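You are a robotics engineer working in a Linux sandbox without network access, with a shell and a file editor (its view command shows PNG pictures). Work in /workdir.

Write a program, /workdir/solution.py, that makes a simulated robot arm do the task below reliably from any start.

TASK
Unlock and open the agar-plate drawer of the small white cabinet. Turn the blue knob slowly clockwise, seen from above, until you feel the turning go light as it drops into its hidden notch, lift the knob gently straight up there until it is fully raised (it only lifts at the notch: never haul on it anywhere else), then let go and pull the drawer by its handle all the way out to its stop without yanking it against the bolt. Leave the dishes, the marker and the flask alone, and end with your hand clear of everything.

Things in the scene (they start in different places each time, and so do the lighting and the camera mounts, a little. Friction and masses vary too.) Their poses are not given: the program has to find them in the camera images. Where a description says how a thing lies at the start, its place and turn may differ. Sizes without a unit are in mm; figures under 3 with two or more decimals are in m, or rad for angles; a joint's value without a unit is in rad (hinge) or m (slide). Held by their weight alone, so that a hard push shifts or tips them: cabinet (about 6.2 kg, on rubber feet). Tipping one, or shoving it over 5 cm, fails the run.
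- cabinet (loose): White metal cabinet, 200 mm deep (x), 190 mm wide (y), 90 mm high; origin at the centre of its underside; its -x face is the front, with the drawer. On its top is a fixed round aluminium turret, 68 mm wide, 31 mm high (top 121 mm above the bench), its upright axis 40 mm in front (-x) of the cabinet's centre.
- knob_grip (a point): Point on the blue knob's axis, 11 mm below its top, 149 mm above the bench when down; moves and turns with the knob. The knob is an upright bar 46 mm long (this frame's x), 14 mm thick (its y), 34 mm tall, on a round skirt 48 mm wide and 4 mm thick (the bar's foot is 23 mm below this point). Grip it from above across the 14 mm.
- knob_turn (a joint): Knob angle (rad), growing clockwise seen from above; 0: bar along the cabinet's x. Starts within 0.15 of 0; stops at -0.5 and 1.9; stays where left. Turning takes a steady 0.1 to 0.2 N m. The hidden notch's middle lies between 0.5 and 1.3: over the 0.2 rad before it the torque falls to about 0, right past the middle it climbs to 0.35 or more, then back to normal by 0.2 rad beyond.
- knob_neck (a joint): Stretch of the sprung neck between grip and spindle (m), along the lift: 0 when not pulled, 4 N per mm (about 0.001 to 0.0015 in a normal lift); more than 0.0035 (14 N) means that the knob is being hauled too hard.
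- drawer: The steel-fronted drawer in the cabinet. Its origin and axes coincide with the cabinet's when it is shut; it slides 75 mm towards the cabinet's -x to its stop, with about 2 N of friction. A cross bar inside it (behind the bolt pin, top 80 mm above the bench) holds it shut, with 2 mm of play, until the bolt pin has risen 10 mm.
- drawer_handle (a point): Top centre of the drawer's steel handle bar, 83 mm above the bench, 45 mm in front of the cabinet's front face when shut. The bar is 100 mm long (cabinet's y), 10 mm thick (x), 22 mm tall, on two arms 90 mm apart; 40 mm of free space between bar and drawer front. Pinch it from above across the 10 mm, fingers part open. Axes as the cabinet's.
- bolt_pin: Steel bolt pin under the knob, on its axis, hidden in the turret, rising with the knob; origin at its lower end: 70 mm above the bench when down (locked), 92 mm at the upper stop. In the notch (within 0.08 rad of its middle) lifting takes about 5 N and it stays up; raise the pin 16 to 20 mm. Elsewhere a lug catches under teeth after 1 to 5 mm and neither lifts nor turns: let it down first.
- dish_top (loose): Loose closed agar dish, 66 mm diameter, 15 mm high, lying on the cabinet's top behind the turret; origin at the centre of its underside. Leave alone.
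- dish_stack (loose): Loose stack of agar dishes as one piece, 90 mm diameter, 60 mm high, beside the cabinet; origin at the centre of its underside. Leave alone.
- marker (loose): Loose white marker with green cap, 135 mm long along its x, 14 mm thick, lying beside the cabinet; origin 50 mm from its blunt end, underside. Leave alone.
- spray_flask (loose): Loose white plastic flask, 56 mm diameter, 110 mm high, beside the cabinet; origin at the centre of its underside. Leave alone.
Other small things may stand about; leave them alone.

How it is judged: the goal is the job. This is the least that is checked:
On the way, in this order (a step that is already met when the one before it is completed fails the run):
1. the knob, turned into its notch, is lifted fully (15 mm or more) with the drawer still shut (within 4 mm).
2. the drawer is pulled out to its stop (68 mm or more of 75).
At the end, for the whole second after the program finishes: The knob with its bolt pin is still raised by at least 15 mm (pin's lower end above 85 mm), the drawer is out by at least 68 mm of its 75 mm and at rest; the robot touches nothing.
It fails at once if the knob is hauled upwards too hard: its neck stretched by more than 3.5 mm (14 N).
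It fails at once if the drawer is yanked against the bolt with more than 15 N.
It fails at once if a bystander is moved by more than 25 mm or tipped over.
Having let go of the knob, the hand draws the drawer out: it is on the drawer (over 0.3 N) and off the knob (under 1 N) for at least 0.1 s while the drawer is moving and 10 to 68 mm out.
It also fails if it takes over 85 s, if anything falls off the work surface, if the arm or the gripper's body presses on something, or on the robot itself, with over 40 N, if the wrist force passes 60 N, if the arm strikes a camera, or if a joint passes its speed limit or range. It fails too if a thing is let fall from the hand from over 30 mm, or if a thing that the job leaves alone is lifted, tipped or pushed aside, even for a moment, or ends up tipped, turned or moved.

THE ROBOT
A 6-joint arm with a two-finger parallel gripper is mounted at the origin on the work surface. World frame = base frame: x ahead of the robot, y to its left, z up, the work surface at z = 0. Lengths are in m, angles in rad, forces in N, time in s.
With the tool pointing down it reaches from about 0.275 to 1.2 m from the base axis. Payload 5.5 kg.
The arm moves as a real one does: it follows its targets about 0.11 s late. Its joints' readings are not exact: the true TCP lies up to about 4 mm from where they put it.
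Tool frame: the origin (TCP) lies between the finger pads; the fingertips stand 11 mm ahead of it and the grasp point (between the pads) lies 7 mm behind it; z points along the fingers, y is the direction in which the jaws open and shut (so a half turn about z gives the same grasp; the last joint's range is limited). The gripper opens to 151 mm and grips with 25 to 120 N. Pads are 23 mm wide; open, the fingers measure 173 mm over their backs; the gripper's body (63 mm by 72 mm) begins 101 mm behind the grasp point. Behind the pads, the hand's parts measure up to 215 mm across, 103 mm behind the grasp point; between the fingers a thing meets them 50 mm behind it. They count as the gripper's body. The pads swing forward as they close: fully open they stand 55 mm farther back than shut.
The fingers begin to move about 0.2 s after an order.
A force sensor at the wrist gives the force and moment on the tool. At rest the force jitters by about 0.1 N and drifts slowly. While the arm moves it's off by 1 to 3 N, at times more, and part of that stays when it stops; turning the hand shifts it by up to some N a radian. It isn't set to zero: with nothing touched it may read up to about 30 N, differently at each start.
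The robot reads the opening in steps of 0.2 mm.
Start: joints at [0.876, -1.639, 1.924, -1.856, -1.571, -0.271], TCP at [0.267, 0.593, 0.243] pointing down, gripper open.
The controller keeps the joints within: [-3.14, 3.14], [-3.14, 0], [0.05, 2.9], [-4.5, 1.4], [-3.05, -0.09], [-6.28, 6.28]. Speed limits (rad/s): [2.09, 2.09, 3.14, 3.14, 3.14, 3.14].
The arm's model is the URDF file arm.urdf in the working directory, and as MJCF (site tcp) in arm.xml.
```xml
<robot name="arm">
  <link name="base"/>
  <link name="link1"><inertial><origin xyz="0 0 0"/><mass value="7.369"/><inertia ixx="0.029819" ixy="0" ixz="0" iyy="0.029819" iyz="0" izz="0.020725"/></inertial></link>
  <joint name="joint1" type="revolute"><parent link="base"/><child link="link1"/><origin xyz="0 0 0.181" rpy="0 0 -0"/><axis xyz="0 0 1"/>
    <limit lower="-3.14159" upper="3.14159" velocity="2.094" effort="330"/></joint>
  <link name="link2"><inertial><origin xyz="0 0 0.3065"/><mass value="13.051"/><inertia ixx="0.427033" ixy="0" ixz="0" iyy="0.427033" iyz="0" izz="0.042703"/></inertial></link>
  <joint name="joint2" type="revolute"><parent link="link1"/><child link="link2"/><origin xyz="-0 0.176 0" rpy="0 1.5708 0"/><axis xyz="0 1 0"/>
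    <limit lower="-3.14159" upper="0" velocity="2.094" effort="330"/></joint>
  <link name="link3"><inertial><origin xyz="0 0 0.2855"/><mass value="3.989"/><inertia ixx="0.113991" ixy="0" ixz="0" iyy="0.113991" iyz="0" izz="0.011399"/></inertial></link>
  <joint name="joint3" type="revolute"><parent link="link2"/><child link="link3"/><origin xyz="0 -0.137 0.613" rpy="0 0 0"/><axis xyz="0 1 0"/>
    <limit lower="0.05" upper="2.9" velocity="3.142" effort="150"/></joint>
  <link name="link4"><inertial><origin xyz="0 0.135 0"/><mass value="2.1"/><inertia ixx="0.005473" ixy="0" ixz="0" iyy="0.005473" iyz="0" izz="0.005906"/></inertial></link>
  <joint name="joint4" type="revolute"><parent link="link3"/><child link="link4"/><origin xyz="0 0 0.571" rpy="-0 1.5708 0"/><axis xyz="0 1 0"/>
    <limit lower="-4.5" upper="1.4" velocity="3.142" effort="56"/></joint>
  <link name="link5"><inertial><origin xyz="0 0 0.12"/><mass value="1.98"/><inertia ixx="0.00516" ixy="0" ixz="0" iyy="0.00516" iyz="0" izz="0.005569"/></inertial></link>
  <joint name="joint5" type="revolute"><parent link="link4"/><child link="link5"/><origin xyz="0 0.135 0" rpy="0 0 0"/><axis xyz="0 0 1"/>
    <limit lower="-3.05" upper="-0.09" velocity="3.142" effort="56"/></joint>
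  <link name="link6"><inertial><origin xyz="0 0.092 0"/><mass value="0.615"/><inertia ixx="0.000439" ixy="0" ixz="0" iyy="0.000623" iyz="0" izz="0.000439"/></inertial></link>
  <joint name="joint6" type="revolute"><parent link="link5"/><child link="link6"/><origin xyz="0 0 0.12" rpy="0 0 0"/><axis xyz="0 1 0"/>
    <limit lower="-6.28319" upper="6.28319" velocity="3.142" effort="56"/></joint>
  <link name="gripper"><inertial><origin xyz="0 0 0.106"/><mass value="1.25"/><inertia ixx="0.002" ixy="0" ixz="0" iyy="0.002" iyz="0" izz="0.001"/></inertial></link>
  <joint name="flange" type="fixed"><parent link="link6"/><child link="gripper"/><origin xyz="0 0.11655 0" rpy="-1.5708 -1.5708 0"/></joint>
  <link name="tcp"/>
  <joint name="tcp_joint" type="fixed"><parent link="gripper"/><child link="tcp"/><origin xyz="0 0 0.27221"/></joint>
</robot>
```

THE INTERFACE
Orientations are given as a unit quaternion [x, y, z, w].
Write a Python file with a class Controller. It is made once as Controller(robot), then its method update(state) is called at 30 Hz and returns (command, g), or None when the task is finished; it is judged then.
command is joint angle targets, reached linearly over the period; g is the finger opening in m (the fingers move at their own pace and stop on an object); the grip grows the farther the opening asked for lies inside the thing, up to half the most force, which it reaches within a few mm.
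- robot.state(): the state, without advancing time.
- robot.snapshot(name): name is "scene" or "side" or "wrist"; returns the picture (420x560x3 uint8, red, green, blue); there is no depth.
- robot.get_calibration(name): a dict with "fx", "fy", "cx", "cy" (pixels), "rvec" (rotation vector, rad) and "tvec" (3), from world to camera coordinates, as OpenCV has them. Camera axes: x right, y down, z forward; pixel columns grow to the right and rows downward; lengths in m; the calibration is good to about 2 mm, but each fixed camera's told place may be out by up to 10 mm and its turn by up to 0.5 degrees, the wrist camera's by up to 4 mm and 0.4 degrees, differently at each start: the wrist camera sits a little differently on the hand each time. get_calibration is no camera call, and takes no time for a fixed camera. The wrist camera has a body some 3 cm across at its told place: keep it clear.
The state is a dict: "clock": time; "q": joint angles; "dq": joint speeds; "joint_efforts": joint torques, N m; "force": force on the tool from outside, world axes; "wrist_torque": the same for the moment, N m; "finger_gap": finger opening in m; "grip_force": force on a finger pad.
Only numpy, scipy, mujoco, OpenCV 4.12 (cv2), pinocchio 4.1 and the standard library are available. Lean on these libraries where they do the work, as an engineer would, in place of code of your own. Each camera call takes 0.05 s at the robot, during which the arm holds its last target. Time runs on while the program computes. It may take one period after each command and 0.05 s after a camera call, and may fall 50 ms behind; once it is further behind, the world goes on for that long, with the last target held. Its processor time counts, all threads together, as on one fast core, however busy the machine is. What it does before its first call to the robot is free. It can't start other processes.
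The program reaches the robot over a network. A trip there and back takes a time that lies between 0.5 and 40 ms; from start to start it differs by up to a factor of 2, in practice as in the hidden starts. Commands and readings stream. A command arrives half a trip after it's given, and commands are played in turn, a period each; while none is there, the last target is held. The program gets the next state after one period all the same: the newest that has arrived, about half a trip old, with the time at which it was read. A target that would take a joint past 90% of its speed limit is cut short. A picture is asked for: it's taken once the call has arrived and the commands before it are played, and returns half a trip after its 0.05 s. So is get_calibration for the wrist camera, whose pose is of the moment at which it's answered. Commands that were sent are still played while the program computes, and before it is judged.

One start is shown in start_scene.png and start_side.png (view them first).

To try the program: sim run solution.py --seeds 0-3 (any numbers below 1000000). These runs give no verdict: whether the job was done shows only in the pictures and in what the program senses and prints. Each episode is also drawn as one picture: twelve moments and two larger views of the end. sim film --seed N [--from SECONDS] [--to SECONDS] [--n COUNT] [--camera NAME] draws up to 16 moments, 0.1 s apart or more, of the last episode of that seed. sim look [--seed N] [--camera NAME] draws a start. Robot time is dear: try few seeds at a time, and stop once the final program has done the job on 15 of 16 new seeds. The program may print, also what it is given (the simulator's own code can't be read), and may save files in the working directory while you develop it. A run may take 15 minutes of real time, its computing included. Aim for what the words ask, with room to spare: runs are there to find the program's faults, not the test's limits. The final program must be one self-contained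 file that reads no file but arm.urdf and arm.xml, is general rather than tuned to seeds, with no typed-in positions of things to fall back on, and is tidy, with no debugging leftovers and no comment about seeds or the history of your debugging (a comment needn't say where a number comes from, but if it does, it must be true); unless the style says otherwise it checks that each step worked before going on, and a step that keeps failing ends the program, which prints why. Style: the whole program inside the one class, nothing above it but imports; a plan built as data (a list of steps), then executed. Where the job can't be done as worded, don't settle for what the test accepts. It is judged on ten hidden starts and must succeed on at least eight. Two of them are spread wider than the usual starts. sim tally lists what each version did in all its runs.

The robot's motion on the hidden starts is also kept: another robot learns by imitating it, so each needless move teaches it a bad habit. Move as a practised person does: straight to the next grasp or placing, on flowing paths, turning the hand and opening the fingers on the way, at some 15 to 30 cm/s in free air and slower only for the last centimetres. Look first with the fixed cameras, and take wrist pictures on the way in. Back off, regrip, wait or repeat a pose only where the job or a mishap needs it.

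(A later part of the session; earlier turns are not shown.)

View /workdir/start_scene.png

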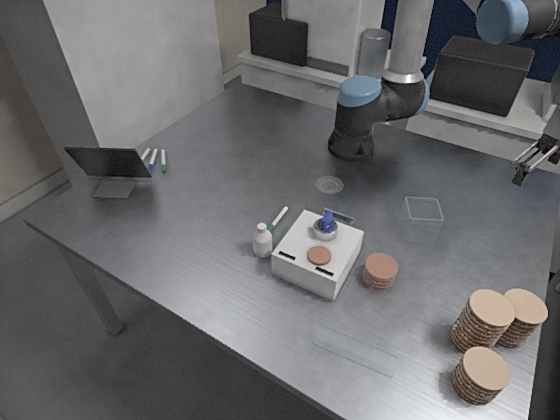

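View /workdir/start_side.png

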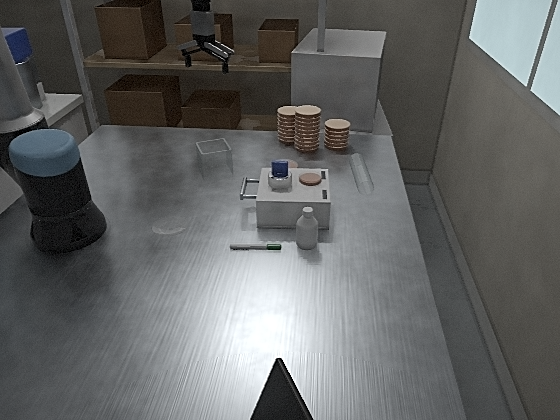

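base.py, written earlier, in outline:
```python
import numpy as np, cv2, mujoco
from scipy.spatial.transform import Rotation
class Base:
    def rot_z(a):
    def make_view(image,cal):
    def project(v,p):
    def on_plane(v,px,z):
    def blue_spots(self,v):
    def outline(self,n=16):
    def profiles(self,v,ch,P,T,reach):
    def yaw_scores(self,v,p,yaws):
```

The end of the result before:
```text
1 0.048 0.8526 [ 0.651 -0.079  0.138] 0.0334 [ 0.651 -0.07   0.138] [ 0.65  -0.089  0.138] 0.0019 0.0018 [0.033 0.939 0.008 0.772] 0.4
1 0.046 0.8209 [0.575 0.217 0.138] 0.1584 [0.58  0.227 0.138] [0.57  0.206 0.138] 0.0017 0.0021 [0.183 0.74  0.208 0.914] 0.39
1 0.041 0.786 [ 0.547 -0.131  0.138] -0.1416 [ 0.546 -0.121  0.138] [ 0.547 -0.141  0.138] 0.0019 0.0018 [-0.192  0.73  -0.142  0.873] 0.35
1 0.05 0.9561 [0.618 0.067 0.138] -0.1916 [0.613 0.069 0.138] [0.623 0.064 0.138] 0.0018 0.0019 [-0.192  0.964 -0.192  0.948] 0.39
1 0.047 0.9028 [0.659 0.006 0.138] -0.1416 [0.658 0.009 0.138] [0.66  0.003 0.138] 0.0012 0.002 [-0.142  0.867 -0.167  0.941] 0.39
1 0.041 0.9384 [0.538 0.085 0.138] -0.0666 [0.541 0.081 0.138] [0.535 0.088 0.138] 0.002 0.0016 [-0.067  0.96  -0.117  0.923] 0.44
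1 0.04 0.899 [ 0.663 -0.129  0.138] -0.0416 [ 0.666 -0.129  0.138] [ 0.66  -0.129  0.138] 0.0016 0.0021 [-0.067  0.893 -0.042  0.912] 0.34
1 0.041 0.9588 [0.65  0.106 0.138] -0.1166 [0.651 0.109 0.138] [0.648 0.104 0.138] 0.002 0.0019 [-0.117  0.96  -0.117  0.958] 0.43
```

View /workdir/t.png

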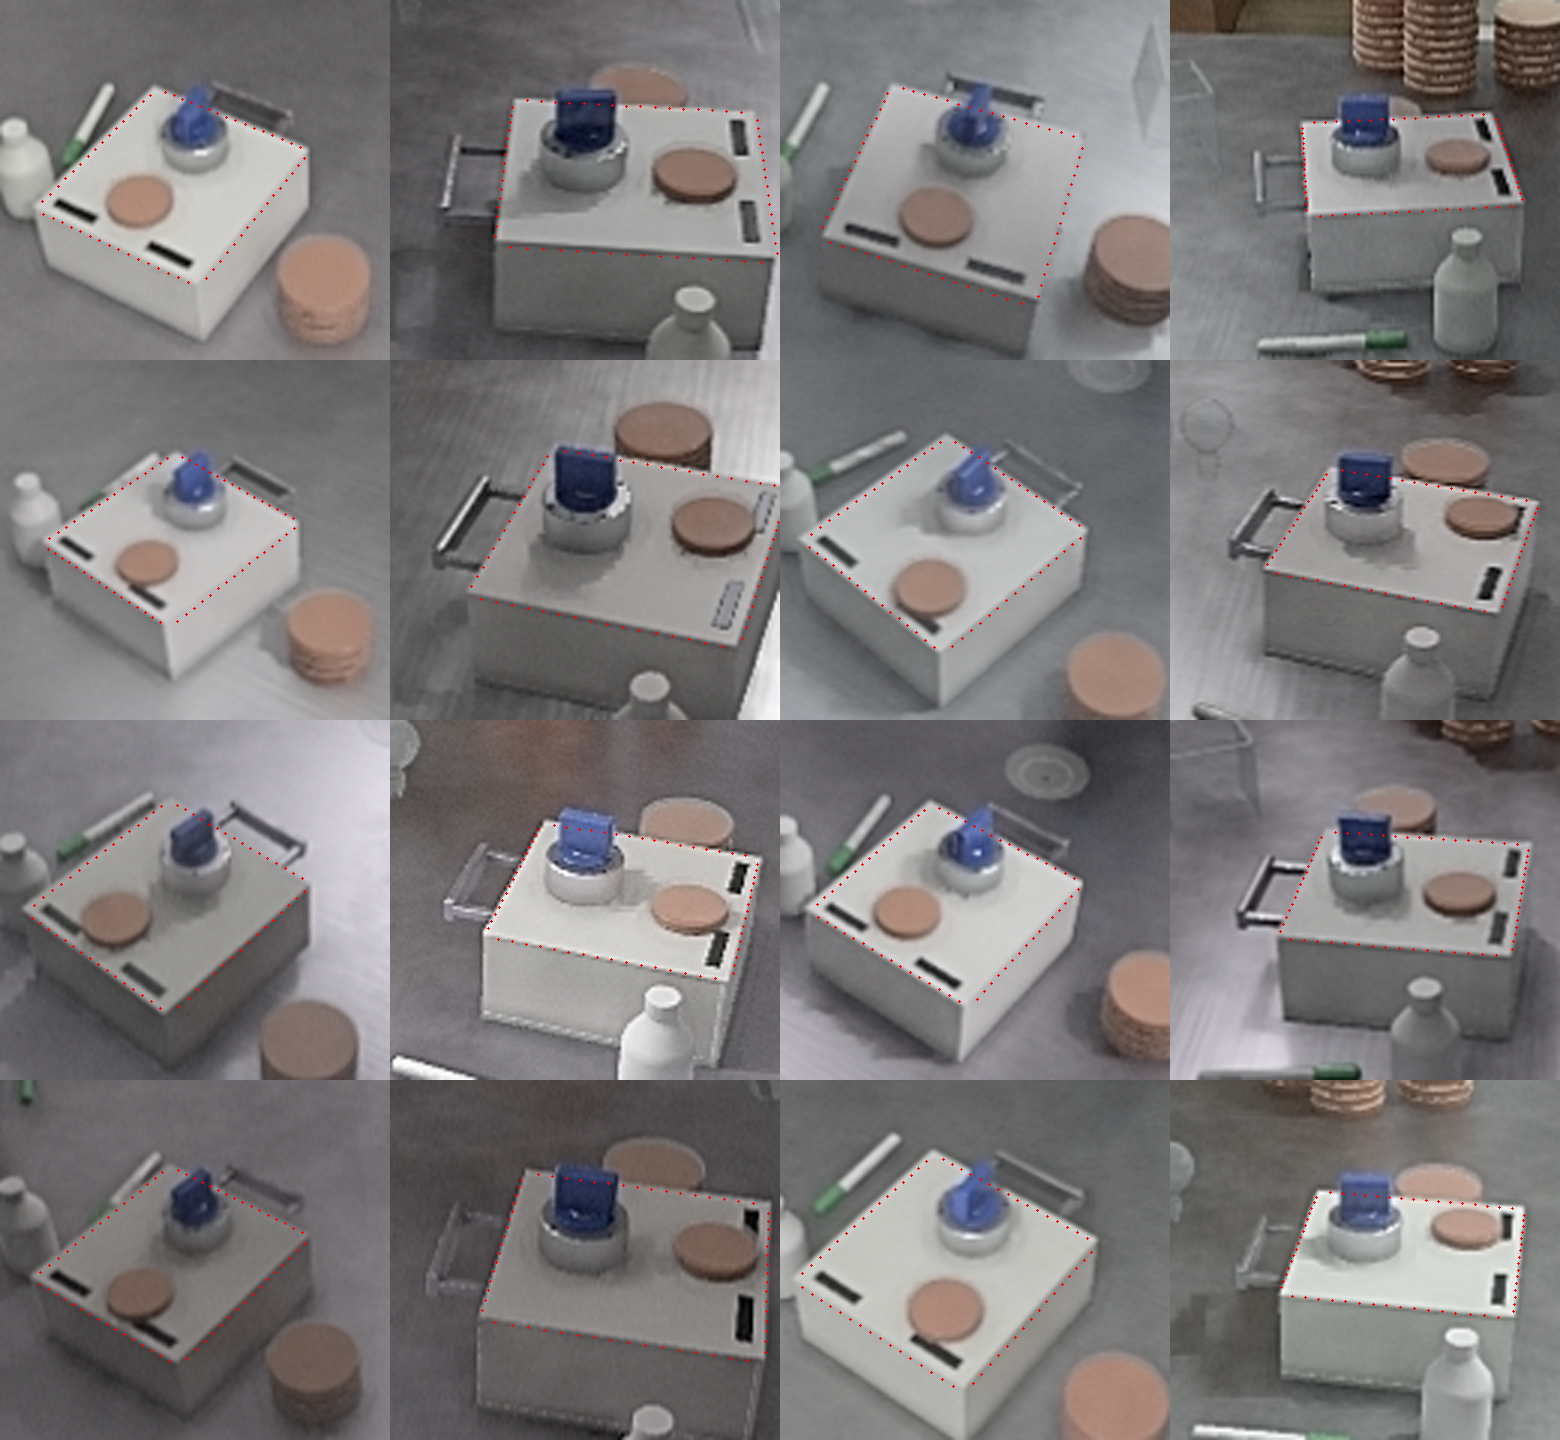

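```bash
cd /workdir; (cat base.py | sed 's/^class Base/import pickle,time\nclass Controller/'; cat <<'E'
    def __init__(s,robot):
        s.m=mujoco.MjModel.from_xml_path('arm.xml');s.d=mujoco.MjData(s.m)
        s.r=robot;s.st=robot.state();s.q=s.st['q'].copy();p,R=s.fk(s.q)
        s.pose=np.append(p,np.arctan2(R[1,0],R[0,0]));s.g=.151;s.gen=s.run();s.log=[];s.pics=[]
    def fk(s,q):
        s.d.qpos[:]=q;mujoco.mj_kinematics(s.m,s.d);return s.d.site_xpos[0].copy(),s.d.site_xmat[0].reshape(3,3).copy()
    def ik(s,pose):
        Rg=s.rot_z(pose[3])@np.diag([1,-1,-1]);q=s.q.copy();J=np.zeros((6,6))
        for _ in range(3):
            p,R=s.fk(q);mujoco.mj_comPos(s.m,s.d);mujoco.mj_jacSite(s.m,s.d,J[:3],J[3:],0)
            q+=np.linalg.solve(J,np.r_[pose[:3]-p,Rotation.from_matrix(Rg@R.T).as_rotvec()])
        return q
    def move(s,goal,T):
        a=s.pose.copy();n=int(T*30)
        for i in range(1,n+1):
            u=i/n;s.pose=a+(np.array(goal)-a)*u**3*(10-15*u+6*u*u);yield
    def wait(s,T):
        for i in range(int(T*30)):yield
    def pic(s):
        a=s.r.state();im=s.r.snapshot('wrist');b=s.r.state();c=s.r.get_calibration('wrist');e=s.r.state()
        s.pics.append((im,c,a,b,e))
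    def run(s):
        raw=[(s.r.snapshot(n),s.r.get_calibration(n)) for n in('scene','side')]
        _,p,yaw=s.coarse([s.make_view(*x) for x in raw])[0][:3]
        s.pic()
        s.g=.05
        yield from s.move([p[0],p[1],.24,yaw],3.2)
        yield from s.wait(.3);s.pic()
        for i,_ in enumerate(s.move([p[0],p[1],.185,yaw],.8)):
            if i==12:s.pic()
            yield
        yield from s.wait(.3);s.pic()
        s.g=.014
        yield from s.wait(1.2);s.pic()
        yield from s.move([p[0],p[1],.185,yaw-1.4],4)
        yield from s.wait(.5);s.pic()
        pickle.dump(dict(raw=raw,p=p,yaw=yaw,pics=s.pics,log=s.log),open('data/h_%d.pkl'%(time.time()*1000%1e9),'wb'))
    def update(s,st):
        s.st=st
        try: next(s.gen)
        except StopIteration: return None
        s.q=s.ik(s.pose);s.log.append((st,s.pose.copy(),s.g));return s.q,s.g
E
) > hov.py; time sim run hov.py --seeds 0-5; cat > v5.py <<'E'
import numpy as np,pickle,glob,cv2
ds=[pickle.load(open(f,'rb')) for f in sorted(glob.glob('data/h_*'))]
cv2.imwrite('t.png',np.vstack([np.hstack([d['pics'][i][0] for i in(1,3,5)]) for d in ds[:4]])[...,::-1])
for d in ds:
    print([[round(x['clock'],3) for x in p[2:]] for p in d['pics']])
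E
python v5.py
```

View /workdir/t.png

```text
seed 0: ran (12.43 s, 0.07 s of it while the program computed)
  peaks (forces smoothed over 0.04 s; joint_speed as a share of its limit): {'wrist_N': 1.74, 'joint_speed': 0.33}
seed 1: ran (12.51 s)
  peaks (forces smoothed over 0.04 s; joint_speed as a share of its limit): {'wrist_N': 1.8, 'joint_speed': 0.24}
seed 2: ran (12.53 s, 0.08 s of it while the program computed)
  peaks (forces smoothed over 0.04 s; joint_speed as a share of its limit): {'wrist_N': 1.76, 'joint_speed': 0.48}
seed 3: ran (12.51 s, 0.06 s of it while the program computed)
  peaks (forces smoothed over 0.04 s; joint_speed as a share of its limit): {'wrist_N': 1.74, 'joint_speed': 0.42}
seed 4: ran (12.37 s)
  peaks (forces smoothed over 0.04 s; joint_speed as a share of its limit): {'wrist_N': 1.74, 'joint_speed': 0.36}
seed 5: ran (12.32 s)
  peaks (forces smoothed over 0.04 s; joint_speed as a share of its limit): {'wrist_N': 1.73, 'joint_speed': 0.32}
seed 0 drawn, picture: /workdir/pics/film_14_0.png
seed 1 drawn, picture: /workdir/pics/film_14_1.png
seed 2 drawn, picture: /workdir/pics/film_14_2.png
seed 3 drawn, picture: /workdir/pics/film_14_3.png
seed 4 drawn, picture: /workdir/pics/film_14_4.png
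seed 5 drawn, picture: /workdir/pics/film_14_5.png
6 run
[[0.158, 0.242, 0.275], [3.775, 3.867, 3.9], [4.3, 4.383, 4.425], [5.125, 5.208, 5.242], [6.442, 6.533, 6.567], [11.067, 11.158, 11.192]]
[[0.217, 0.283, 0.308], [3.808, 3.883, 3.908], [4.308, 4.392, 4.417], [5.117, 5.192, 5.217], [6.417, 6.492, 6.517], [11.017, 11.1, 11.125]]
[[0.208, 0.283, 0.317], [3.817, 3.9, 3.933], [4.333, 4.417, 4.442], [5.142, 5.225, 5.258], [6.458, 6.542, 6.575], [11.075, 11.158, 11.192]]
[[0.233, 0.308, 0.342], [3.842, 3.925, 3.958], [4.358, 4.442, 4.475], [5.175, 5.258, 5.292], [6.492, 6.575, 6.608], [11.108, 11.192, 11.217]]
[[0.142, 0.217, 0.242], [3.742, 3.825, 3.842], [4.242, 4.317, 4.342], [5.042, 5.117, 5.142], [6.342, 6.425, 6.45], [10.95, 11.033, 11.058]]
[[0.133, 0.208, 0.225], [3.725, 3.8, 3.817], [4.217, 4.292, 4.317], [5.017, 5.092, 5.117], [6.317, 6.392, 6.417], [10.917, 10.992, 11.017]]

real	1m2.828s
user	0m0.036s
sys	0m0.012s
```

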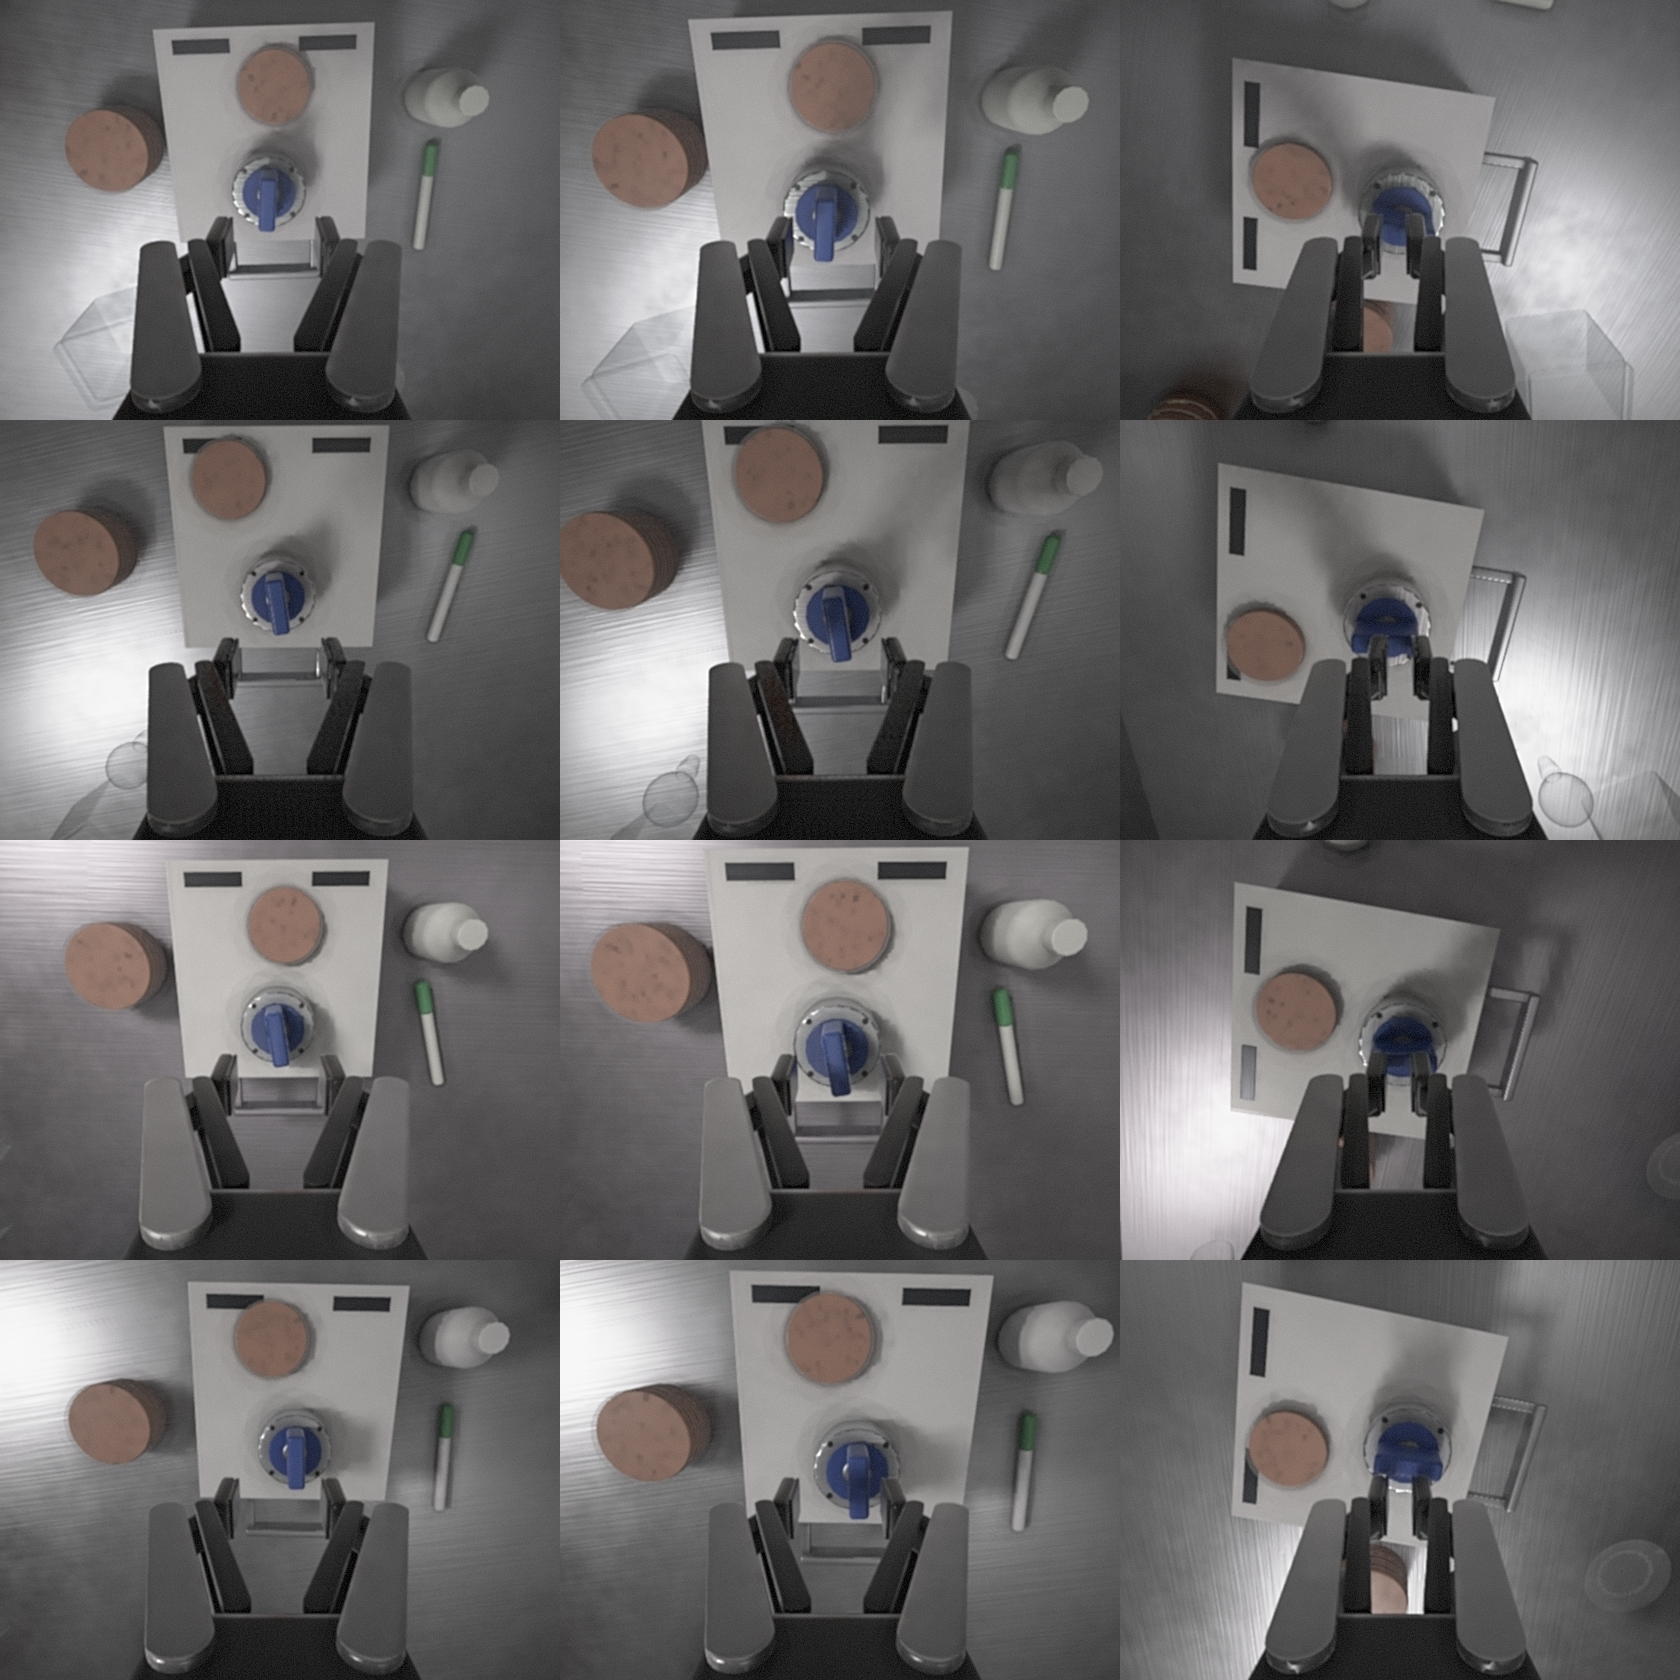

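```bash
cd /workdir; cat > plot.py <<'E'
import numpy as np,cv2
def panel(x,ys,title,W=560,H=230,rng=None):
    im=np.full((H,W,3),255,np.uint8);ys=np.array(ys,float).reshape(len(x),-1);x=np.array(x)
    lo,hi=rng or (ys.min(),ys.max());hi+=1e-9
    X=lambda v:45+(v-x.min())/(np.ptp(x)+1e-9)*(W-55);Y=lambda v:H-18-(v-lo)/(hi-lo)*(H-36)
    for v in np.linspace(lo,hi,5):
        cv2.line(im,(45,int(Y(v))),(W,int(Y(v))),(225,)*3);cv2.putText(im,'%.3g'%v,(0,int(Y(v))+4),0,.35,(0,0,0))
    for v in np.linspace(x.min(),x.max(),9):
        cv2.line(im,(int(X(v)),15),(int(X(v)),H-15),(225,)*3);cv2.putText(im,'%.2f'%v,(int(X(v))-18,H-4),0,.35,(0,0,0))
    for y,c in zip(ys.T,[(0,0,220),(0,150,0),(220,0,0),(0,0,0),(200,0,200),(0,160,200)]*3):
        cv2.polylines(im,[np.c_[X(x),Y(y)].astype(np.int32)],False,c,1,cv2.LINE_AA)
    cv2.putText(im,title,(60,12),0,.45,(0,0,0));return im
E
cat > v6.py <<'E'
from base import *
from plot import *
import pickle,glob
ds=[pickle.load(open(f,'rb')) for f in sorted(glob.glob('data/h_*'))]
t=[cv2.resize(d['pics'][1][0][130:310,195:365],None,fx=3,fy=3,interpolation=cv2.INTER_CUBIC) for d in ds]
cv2.imwrite('t.png',np.vstack([np.hstack(t[:3]),np.hstack(t[3:])])[...,::-1])
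rows=[]
for d in ds:
    L=[l[0] for l in d['log']];g=lambda k:np.array([l[k] for l in L]);T=g('clock')
    rows.append(np.hstack([panel(T,g('force')-g('force')[0],'F'),panel(T,np.c_[g('wrist_torque')[:,2]-g('wrist_torque')[0,2]],'Mz'),panel(T,g('joint_efforts')[:,5],'e6')]))
rows.append(np.hstack([panel(T,g('finger_gap'),'gap'),panel(T,g('wrist_torque')-g('wrist_torque')[0],'M'),panel(T,g('q')[:,5],'q6')]))
cv2.imwrite('t2.png',np.vstack(rows))
E
python v6.py
```

View /workdir/t.png

View /workdir/t2.png

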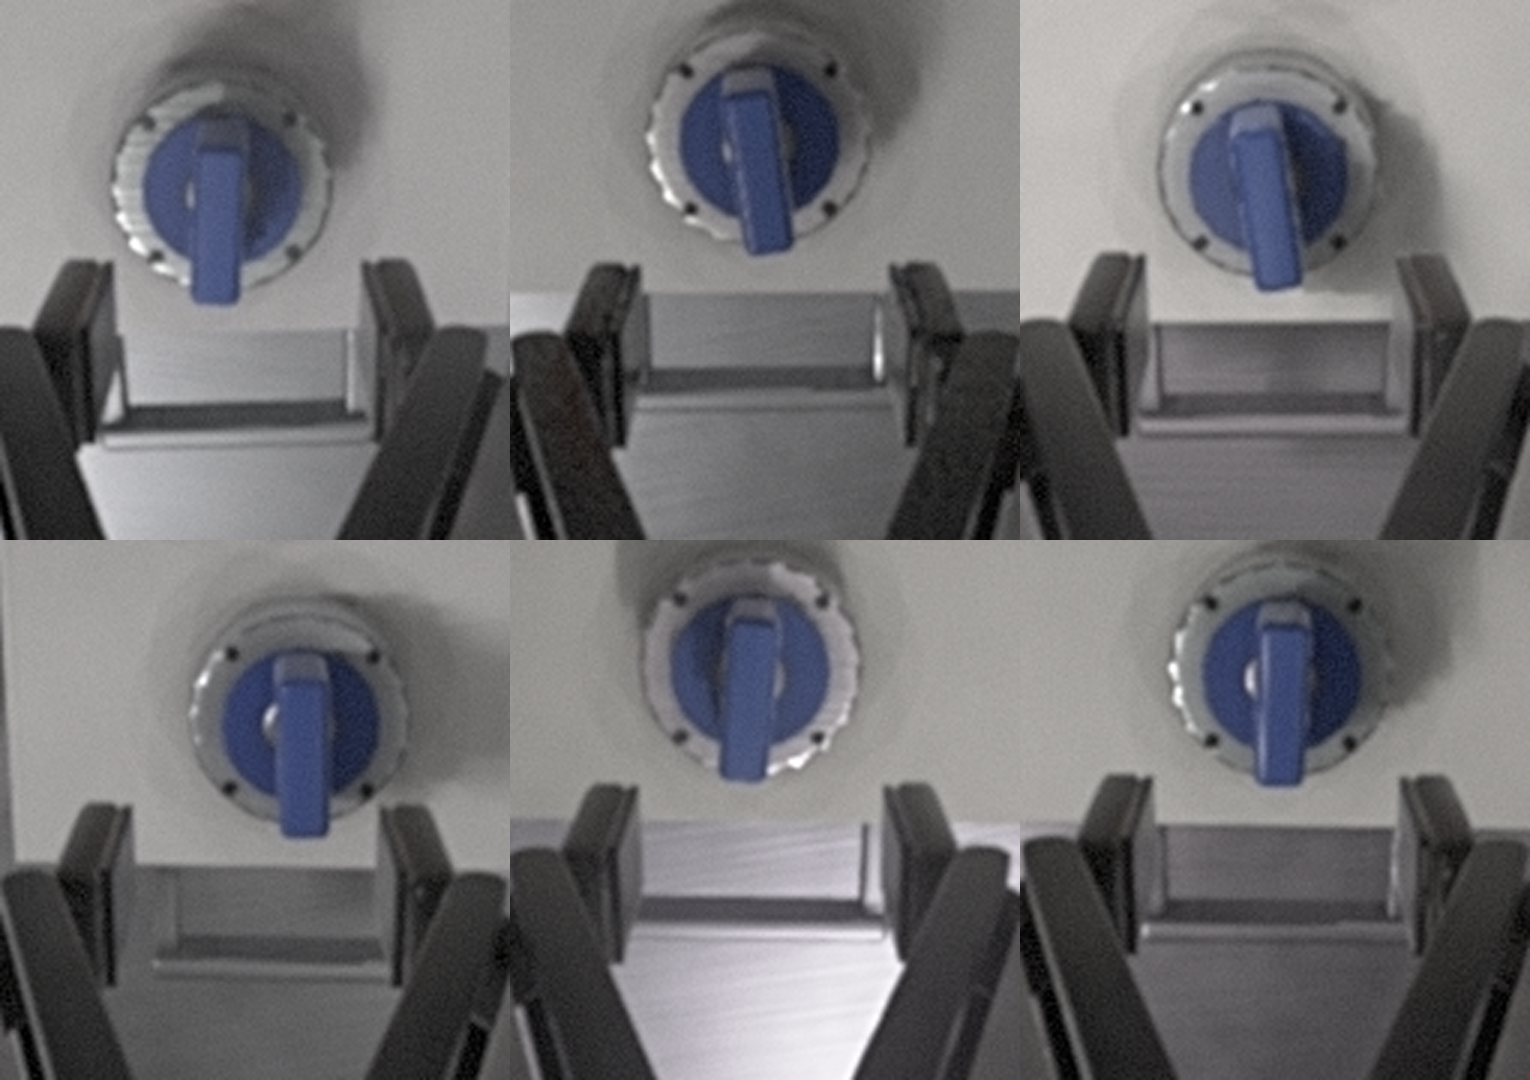

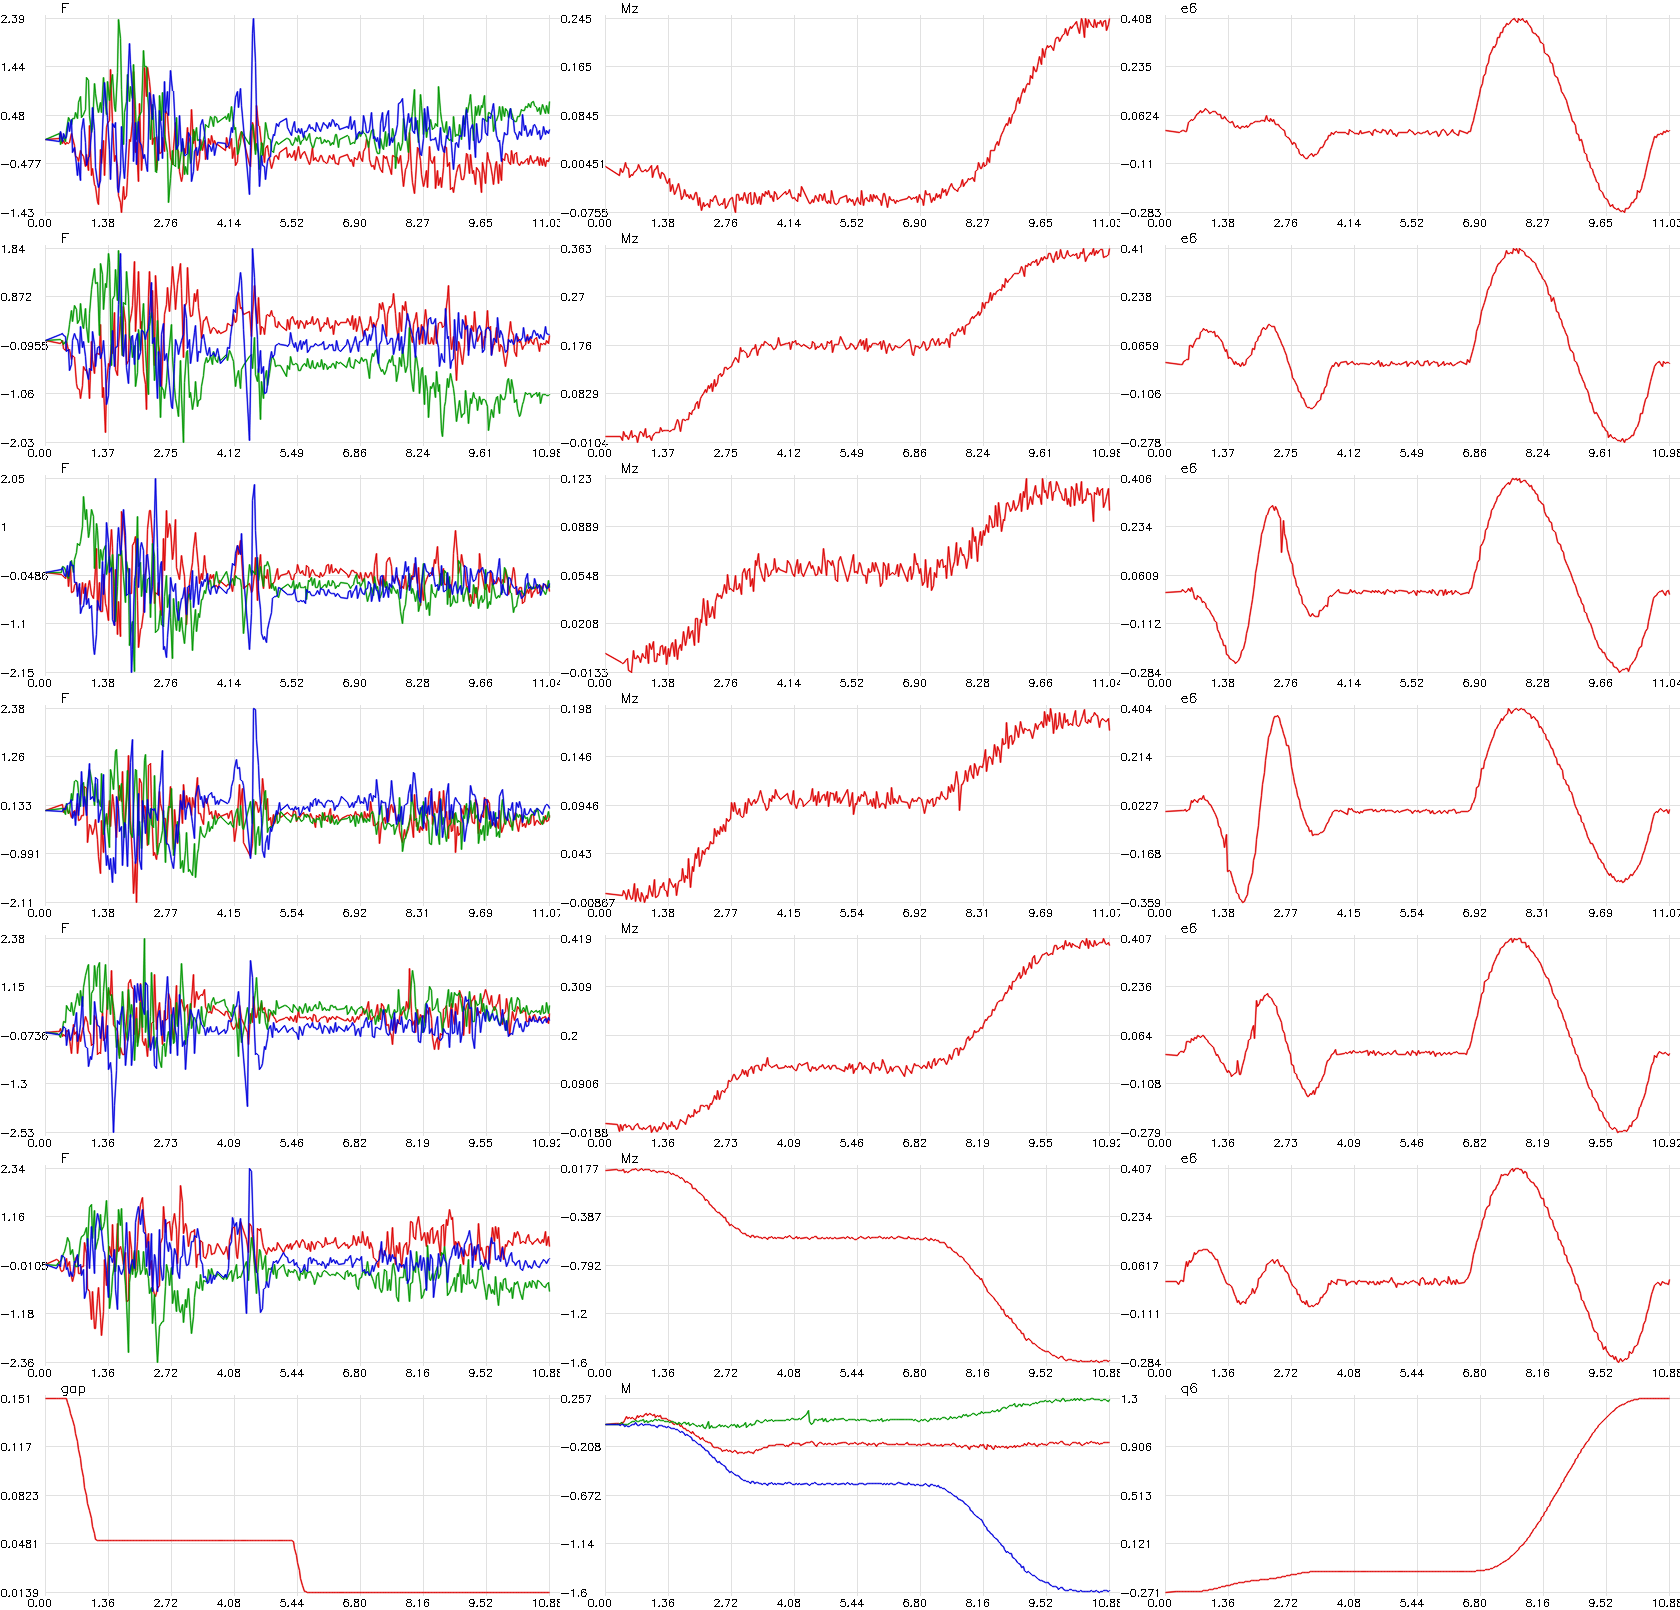

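```bash
cd /workdir; cat > base2.py <<'E'
from base import *
from scipy.optimize import least_squares
class B2(Base):
    @staticmethod
    def line(a,b,n):
        a,b=np.array(a,float),np.array(b,float)
        return np.linspace(a,b,n),np.tile((b-a)/np.linalg.norm(b-a),(n,1))
    def cab_edges(s,x):
        R=s.rot_z(x[3]);K=s.rot_z(x[3]-x[4]);o=x[:3]
        out=[]
        for a,b in(((-.04,-.095,.09),(.135,-.095,.09)),((.14,-.09,.09),(.14,.09,.09)),((.135,.095,.09),(-.04,.095,.09))):
            P,T=s.line(a,b,20);out.append((P@R.T+o,T@R.T,'light',0))
        a=np.r_[np.linspace(.6,2.5,16),np.linspace(-2.5,-.6,16)]
        P=np.c_[.024*np.cos(a),.024*np.sin(a),np.where(np.cos(a)>0,.123,.126)];T=np.c_[-np.sin(a),np.cos(a),0*a]
        out.append((P@K.T+o,T@K.T,'blue',1))
        for a,b in(((-.021,-.007,.159),(-.013,-.007,.159)),((-.013,.007,.159),(-.021,.007,.159)),((-.023,.004,.16),(-.023,-.004,.16))):
            P,T=s.line(a,b,6);out.append((P@K.T+o,T@K.T,'blue',1))
        return out
    def fing_edges(s,x,p,R,gap):
        h=gap/2;z=.011-(.08-np.sqrt(.08**2-h*h));out=[]
        for sg in(1,-1):
            for a,b in(((.0115,h+.003,z),(.0115,h+.008,z)),((.0115,h+.011,z-.004),(.0115,h+.011,z-.025))):
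                a,b=np.array(a)*[1,sg,1],np.array(b)*[1,sg,1]
                P,T=s.line(*((a,b) if sg>0 else (b,a)),8);out.append(((P+[x[0],x[1],0])@R.T+p,T@R.T,'light',s.FP))
        return out
    FP=-1
    def fit(s,v,model,x,reaches,scale):
        x=np.array(x,float)
        for reach in reaches:
            hit,nr,ok=[],[],[]
            for P,T,ch,pol in model(x):
                px,n,g=s.profiles(v,ch,P,T,reach)
                g=g*pol if pol else np.abs(g)
                k=np.clip(g.argmax(1),1,2*reach-1);i=np.arange(len(k));a,b,c=g[i,k-1],g[i,k],g[i,k+1]
                sub=np.clip((a-c)/np.minimum(2*(a-2*b+c),-1e-9),-1,1)
                hit.append(px+n*(k-reach+sub)[:,None]);nr.append(n);ok.append((b>.015)&(b>=a)&(b>=c))
            hit,nr,ok=map(np.concatenate,(hit,nr,ok))
            x0=x.copy()
            res=lambda x:((s.project(v,np.vstack([e[0] for e in model(x)]))-hit)*nr).sum(1)*ok
            r0=res(x);J=np.array([res(x+d)-r0 for d in np.diag(scale)*.01]).T/.01
            sol=least_squares(lambda u:np.r_[r0+J@u,.1*u],np.zeros(len(x)),lambda u:np.vstack([J,.1*np.eye(len(x))]),loss='soft_l1',f_scale=.5,ftol=1e-4)
            x=x+sol.x*scale
        r=sol.fun[:len(ok)]
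        return x,np.mean(ok&(np.abs(r)<1)),hit,ok,r
E
cat > v7.py <<'E'
from base2 import *
import pickle,glob,time
np.set_printoptions(precision=4,suppress=True,legacy='1.25',linewidth=200)
B=B2();m=mujoco.MjModel.from_xml_path('arm.xml');D=mujoco.MjData(m)
def fk(q):
    D.qpos[:]=q;mujoco.mj_kinematics(m,D);return D.site_xpos[0].copy(),D.site_xmat[0].reshape(3,3).copy()
t=[]
for f in sorted(glob.glob('data/h_*')):
    d=pickle.load(open(f,'rb'));print(f,d['p'],d['yaw'])
    for i in(1,2,3):
        im,c,a,b,e=d['pics'][i];t0=time.time()
        v=B.make_view(im,c);p,R=fk(e['q'])
        sp=min(B.blue_spots(v),key=lambda t:np.linalg.norm(t[0]-d['p']))[0]
        x,q,hit,ok,r=B.fit(v,B.cab_edges,[sp[0],sp[1],0,d['yaw'],0],(8,5,3,3),np.array([.005,.005,.005,.05,.1]))
        mod=lambda x:B.fing_edges(x,p,R,b['finger_gap'])
        y,q2,hit2,ok2,r2=B.fit(v,mod,[0,0],(10,5,3),np.array([.005,.005]))
        print(i,sp[:2],x,round(q,2),y*1e3,round(q2,2),r2.reshape(4,-1).mean(1).round(1),round(time.time()-t0,3), 'z a,b,e',[round(fk(s['q'])[0][2],4) for s in(a,b,e)] if i==2 else '')
        if i==1:
            I=cv2.resize(im,None,fx=2,fy=2,interpolation=cv2.INTER_CUBIC)
            for P in [k[0] for k in B.cab_edges(x)+mod(y)]:
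                for u in B.project(v,P):cv2.circle(I,tuple(np.round(u*2+.5).astype(int)),1,(255,0,0),-1)
            for u in np.vstack([hit[ok],hit2[ok2]]):I[tuple(np.clip(np.round(u*2+.5).astype(int)[::-1],0,800))]=(0,255,0)
            t.append(I[:600,290:830])
cv2.imwrite('t.png',np.vstack([np.hstack(t[:3]),np.hstack(t[3:])])[...,::-1])
E
python v7.py
```

View /workdir/t.png

```text
data/h_224980635.pkl [0.5746 0.2167 0.138 ] 0.15840734641019516
1 [0.5652 0.2253] [0.5663 0.2254 0.0035 0.1888 0.0759] 0.75 [-5.2314  3.6832] 0.25 [ 0.  0.  0. -0.] 0.073 z a,b,e 
2 [0.5676 0.2254] [ 0.5657  0.2253 -0.0058  0.1884  0.0723] 0.75 [4.1977 8.724 ] 0.12 [ 0.  0.  0. -0.] 0.037 z a,b,e [0.228, 0.2188, 0.2152]
3 [0.5653 0.2252] [0.5663 0.2254 0.0032 0.1882 0.076 ] 0.68 [0.1534 5.9193] 0.22 [ 0.  0.  0. -0.] 0.04 z a,b,e 
data/h_224981639.pkl [0.6179 0.0665 0.138 ] -0.1915926535898036
1 [0.6254 0.0662] [ 0.6263  0.0668  0.0038 -0.185  -0.1576] 0.65 [-5.5427 -1.1677] 0.28 [ 0.2 -0.   0.   0. ] 0.033 z a,b,e 
2 [0.6272 0.0658] [ 0.6258  0.0668 -0.0044 -0.1854 -0.1574] 0.67 [-5.9234 -1.629 ] 0.22 [ 0.3 -0.  -0.   0. ] 0.033 z a,b,e [0.2271, 0.2179, 0.2158]
3 [0.6252 0.066 ] [ 0.6278  0.0662  0.0043 -0.1844 -0.1425] 0.62 [-5.3349 -0.    ] 0.16 [-0.1  0.   0.1  0. ] 0.033 z a,b,e 
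data/h_224981682.pkl [ 0.6507 -0.0794  0.138 ] 0.033407346410195604
1 [ 0.6475 -0.0782] [ 0.6482 -0.0777  0.0048  0.0391 -0.1559] 0.69 [-4.4478 -0.    ] 0.06 [-0.  0.  0.  0.] 0.035 z a,b,e 
2 [ 0.6493 -0.0781] [ 0.6477 -0.0776 -0.0032  0.04   -0.1509] 0.67 [ 0.824 -0.   ] 0.16 [-0.  0.  0.  0.] 0.032 z a,b,e [0.228, 0.2188, 0.2164]
3 [ 0.6476 -0.0782] [ 0.6479 -0.0778  0.0052  0.0401 -0.1098] 0.65 [ 0.5371 -0.5564] 0.28 [0.1 0.  0.  0. ] 0.036 z a,b,e 
data/h_224982628.pkl [ 0.5467 -0.1309  0.138 ] -0.14159265358980377
1 [ 0.5391 -0.1432] [ 0.5395 -0.1438  0.0029 -0.1599 -0.0097] 0.75 [ 0.9545 -0.    ] 0.25 [0. 0. 0. 0.] 0.033 z a,b,e 
2 [ 0.5418 -0.143 ] [ 0.5391 -0.1435 -0.0065 -0.1598 -0.0036] 0.75 [-2.4458 -0.    ] 0.12 [0. 0. 0. 0.] 0.063 z a,b,e [0.228, 0.2188, 0.2158]
3 [ 0.5398 -0.1427] [ 0.5394 -0.1436  0.003  -0.1598  0.0261] 0.7 [-1.9558  0.5989] 0.22 [0.1 0.  0.  0. ] 0.034 z a,b,e 
data/h_225007517.pkl [0.6593 0.006  0.138 ] -0.14159265358980377
1 [0.6704 0.0086] [ 0.67    0.0089 -0.0011 -0.1587  0.0515] 0.75 [-3.2794  6.2916] 0.34 [ 0.   0.1 -0.   0. ] 0.047 z a,b,e 
2 [0.6723 0.0083] [ 0.6693  0.0089 -0.0094 -0.1565  0.0554] 0.65 [-6.933   2.1832] 0.12 [-0.2  0.4 -0.1  0.2] 0.046 z a,b,e [0.2271, 0.2188, 0.2164]
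3 [0.6706 0.0087] [ 0.6714  0.0086 -0.0005 -0.159   0.0513] 0.55 [-5.1798  2.2298] 0.09 [ 0.  0. -0.  0.] 0.034 z a,b,e 
data/h_225009752.pkl [0.5379 0.0848 0.138 ] -0.06659265358980404
1 [0.5472 0.082 ] [ 0.5474  0.0816  0.0001 -0.0801  0.0812] 0.76 [-3.4959 -4.4009] 0.28 [ 0.1 -0.1  0.  -0.2] 0.041 z a,b,e 
2 [0.5489 0.082 ] [ 0.5467  0.0817 -0.0075 -0.0759  0.0756] 0.7 [-4.6586 -3.8451] 0.25 [ 0.2 -0.2  0.  -0.1] 0.032 z a,b,e [0.2271, 0.2188, 0.2164]
3 [0.5472 0.0821] [ 0.5484  0.0818  0.0009 -0.0818  0.0482] 0.62 [-4.6054 -3.8841] 0.38 [0. 0. 0. 0.] 0.032 z a,b,e
```

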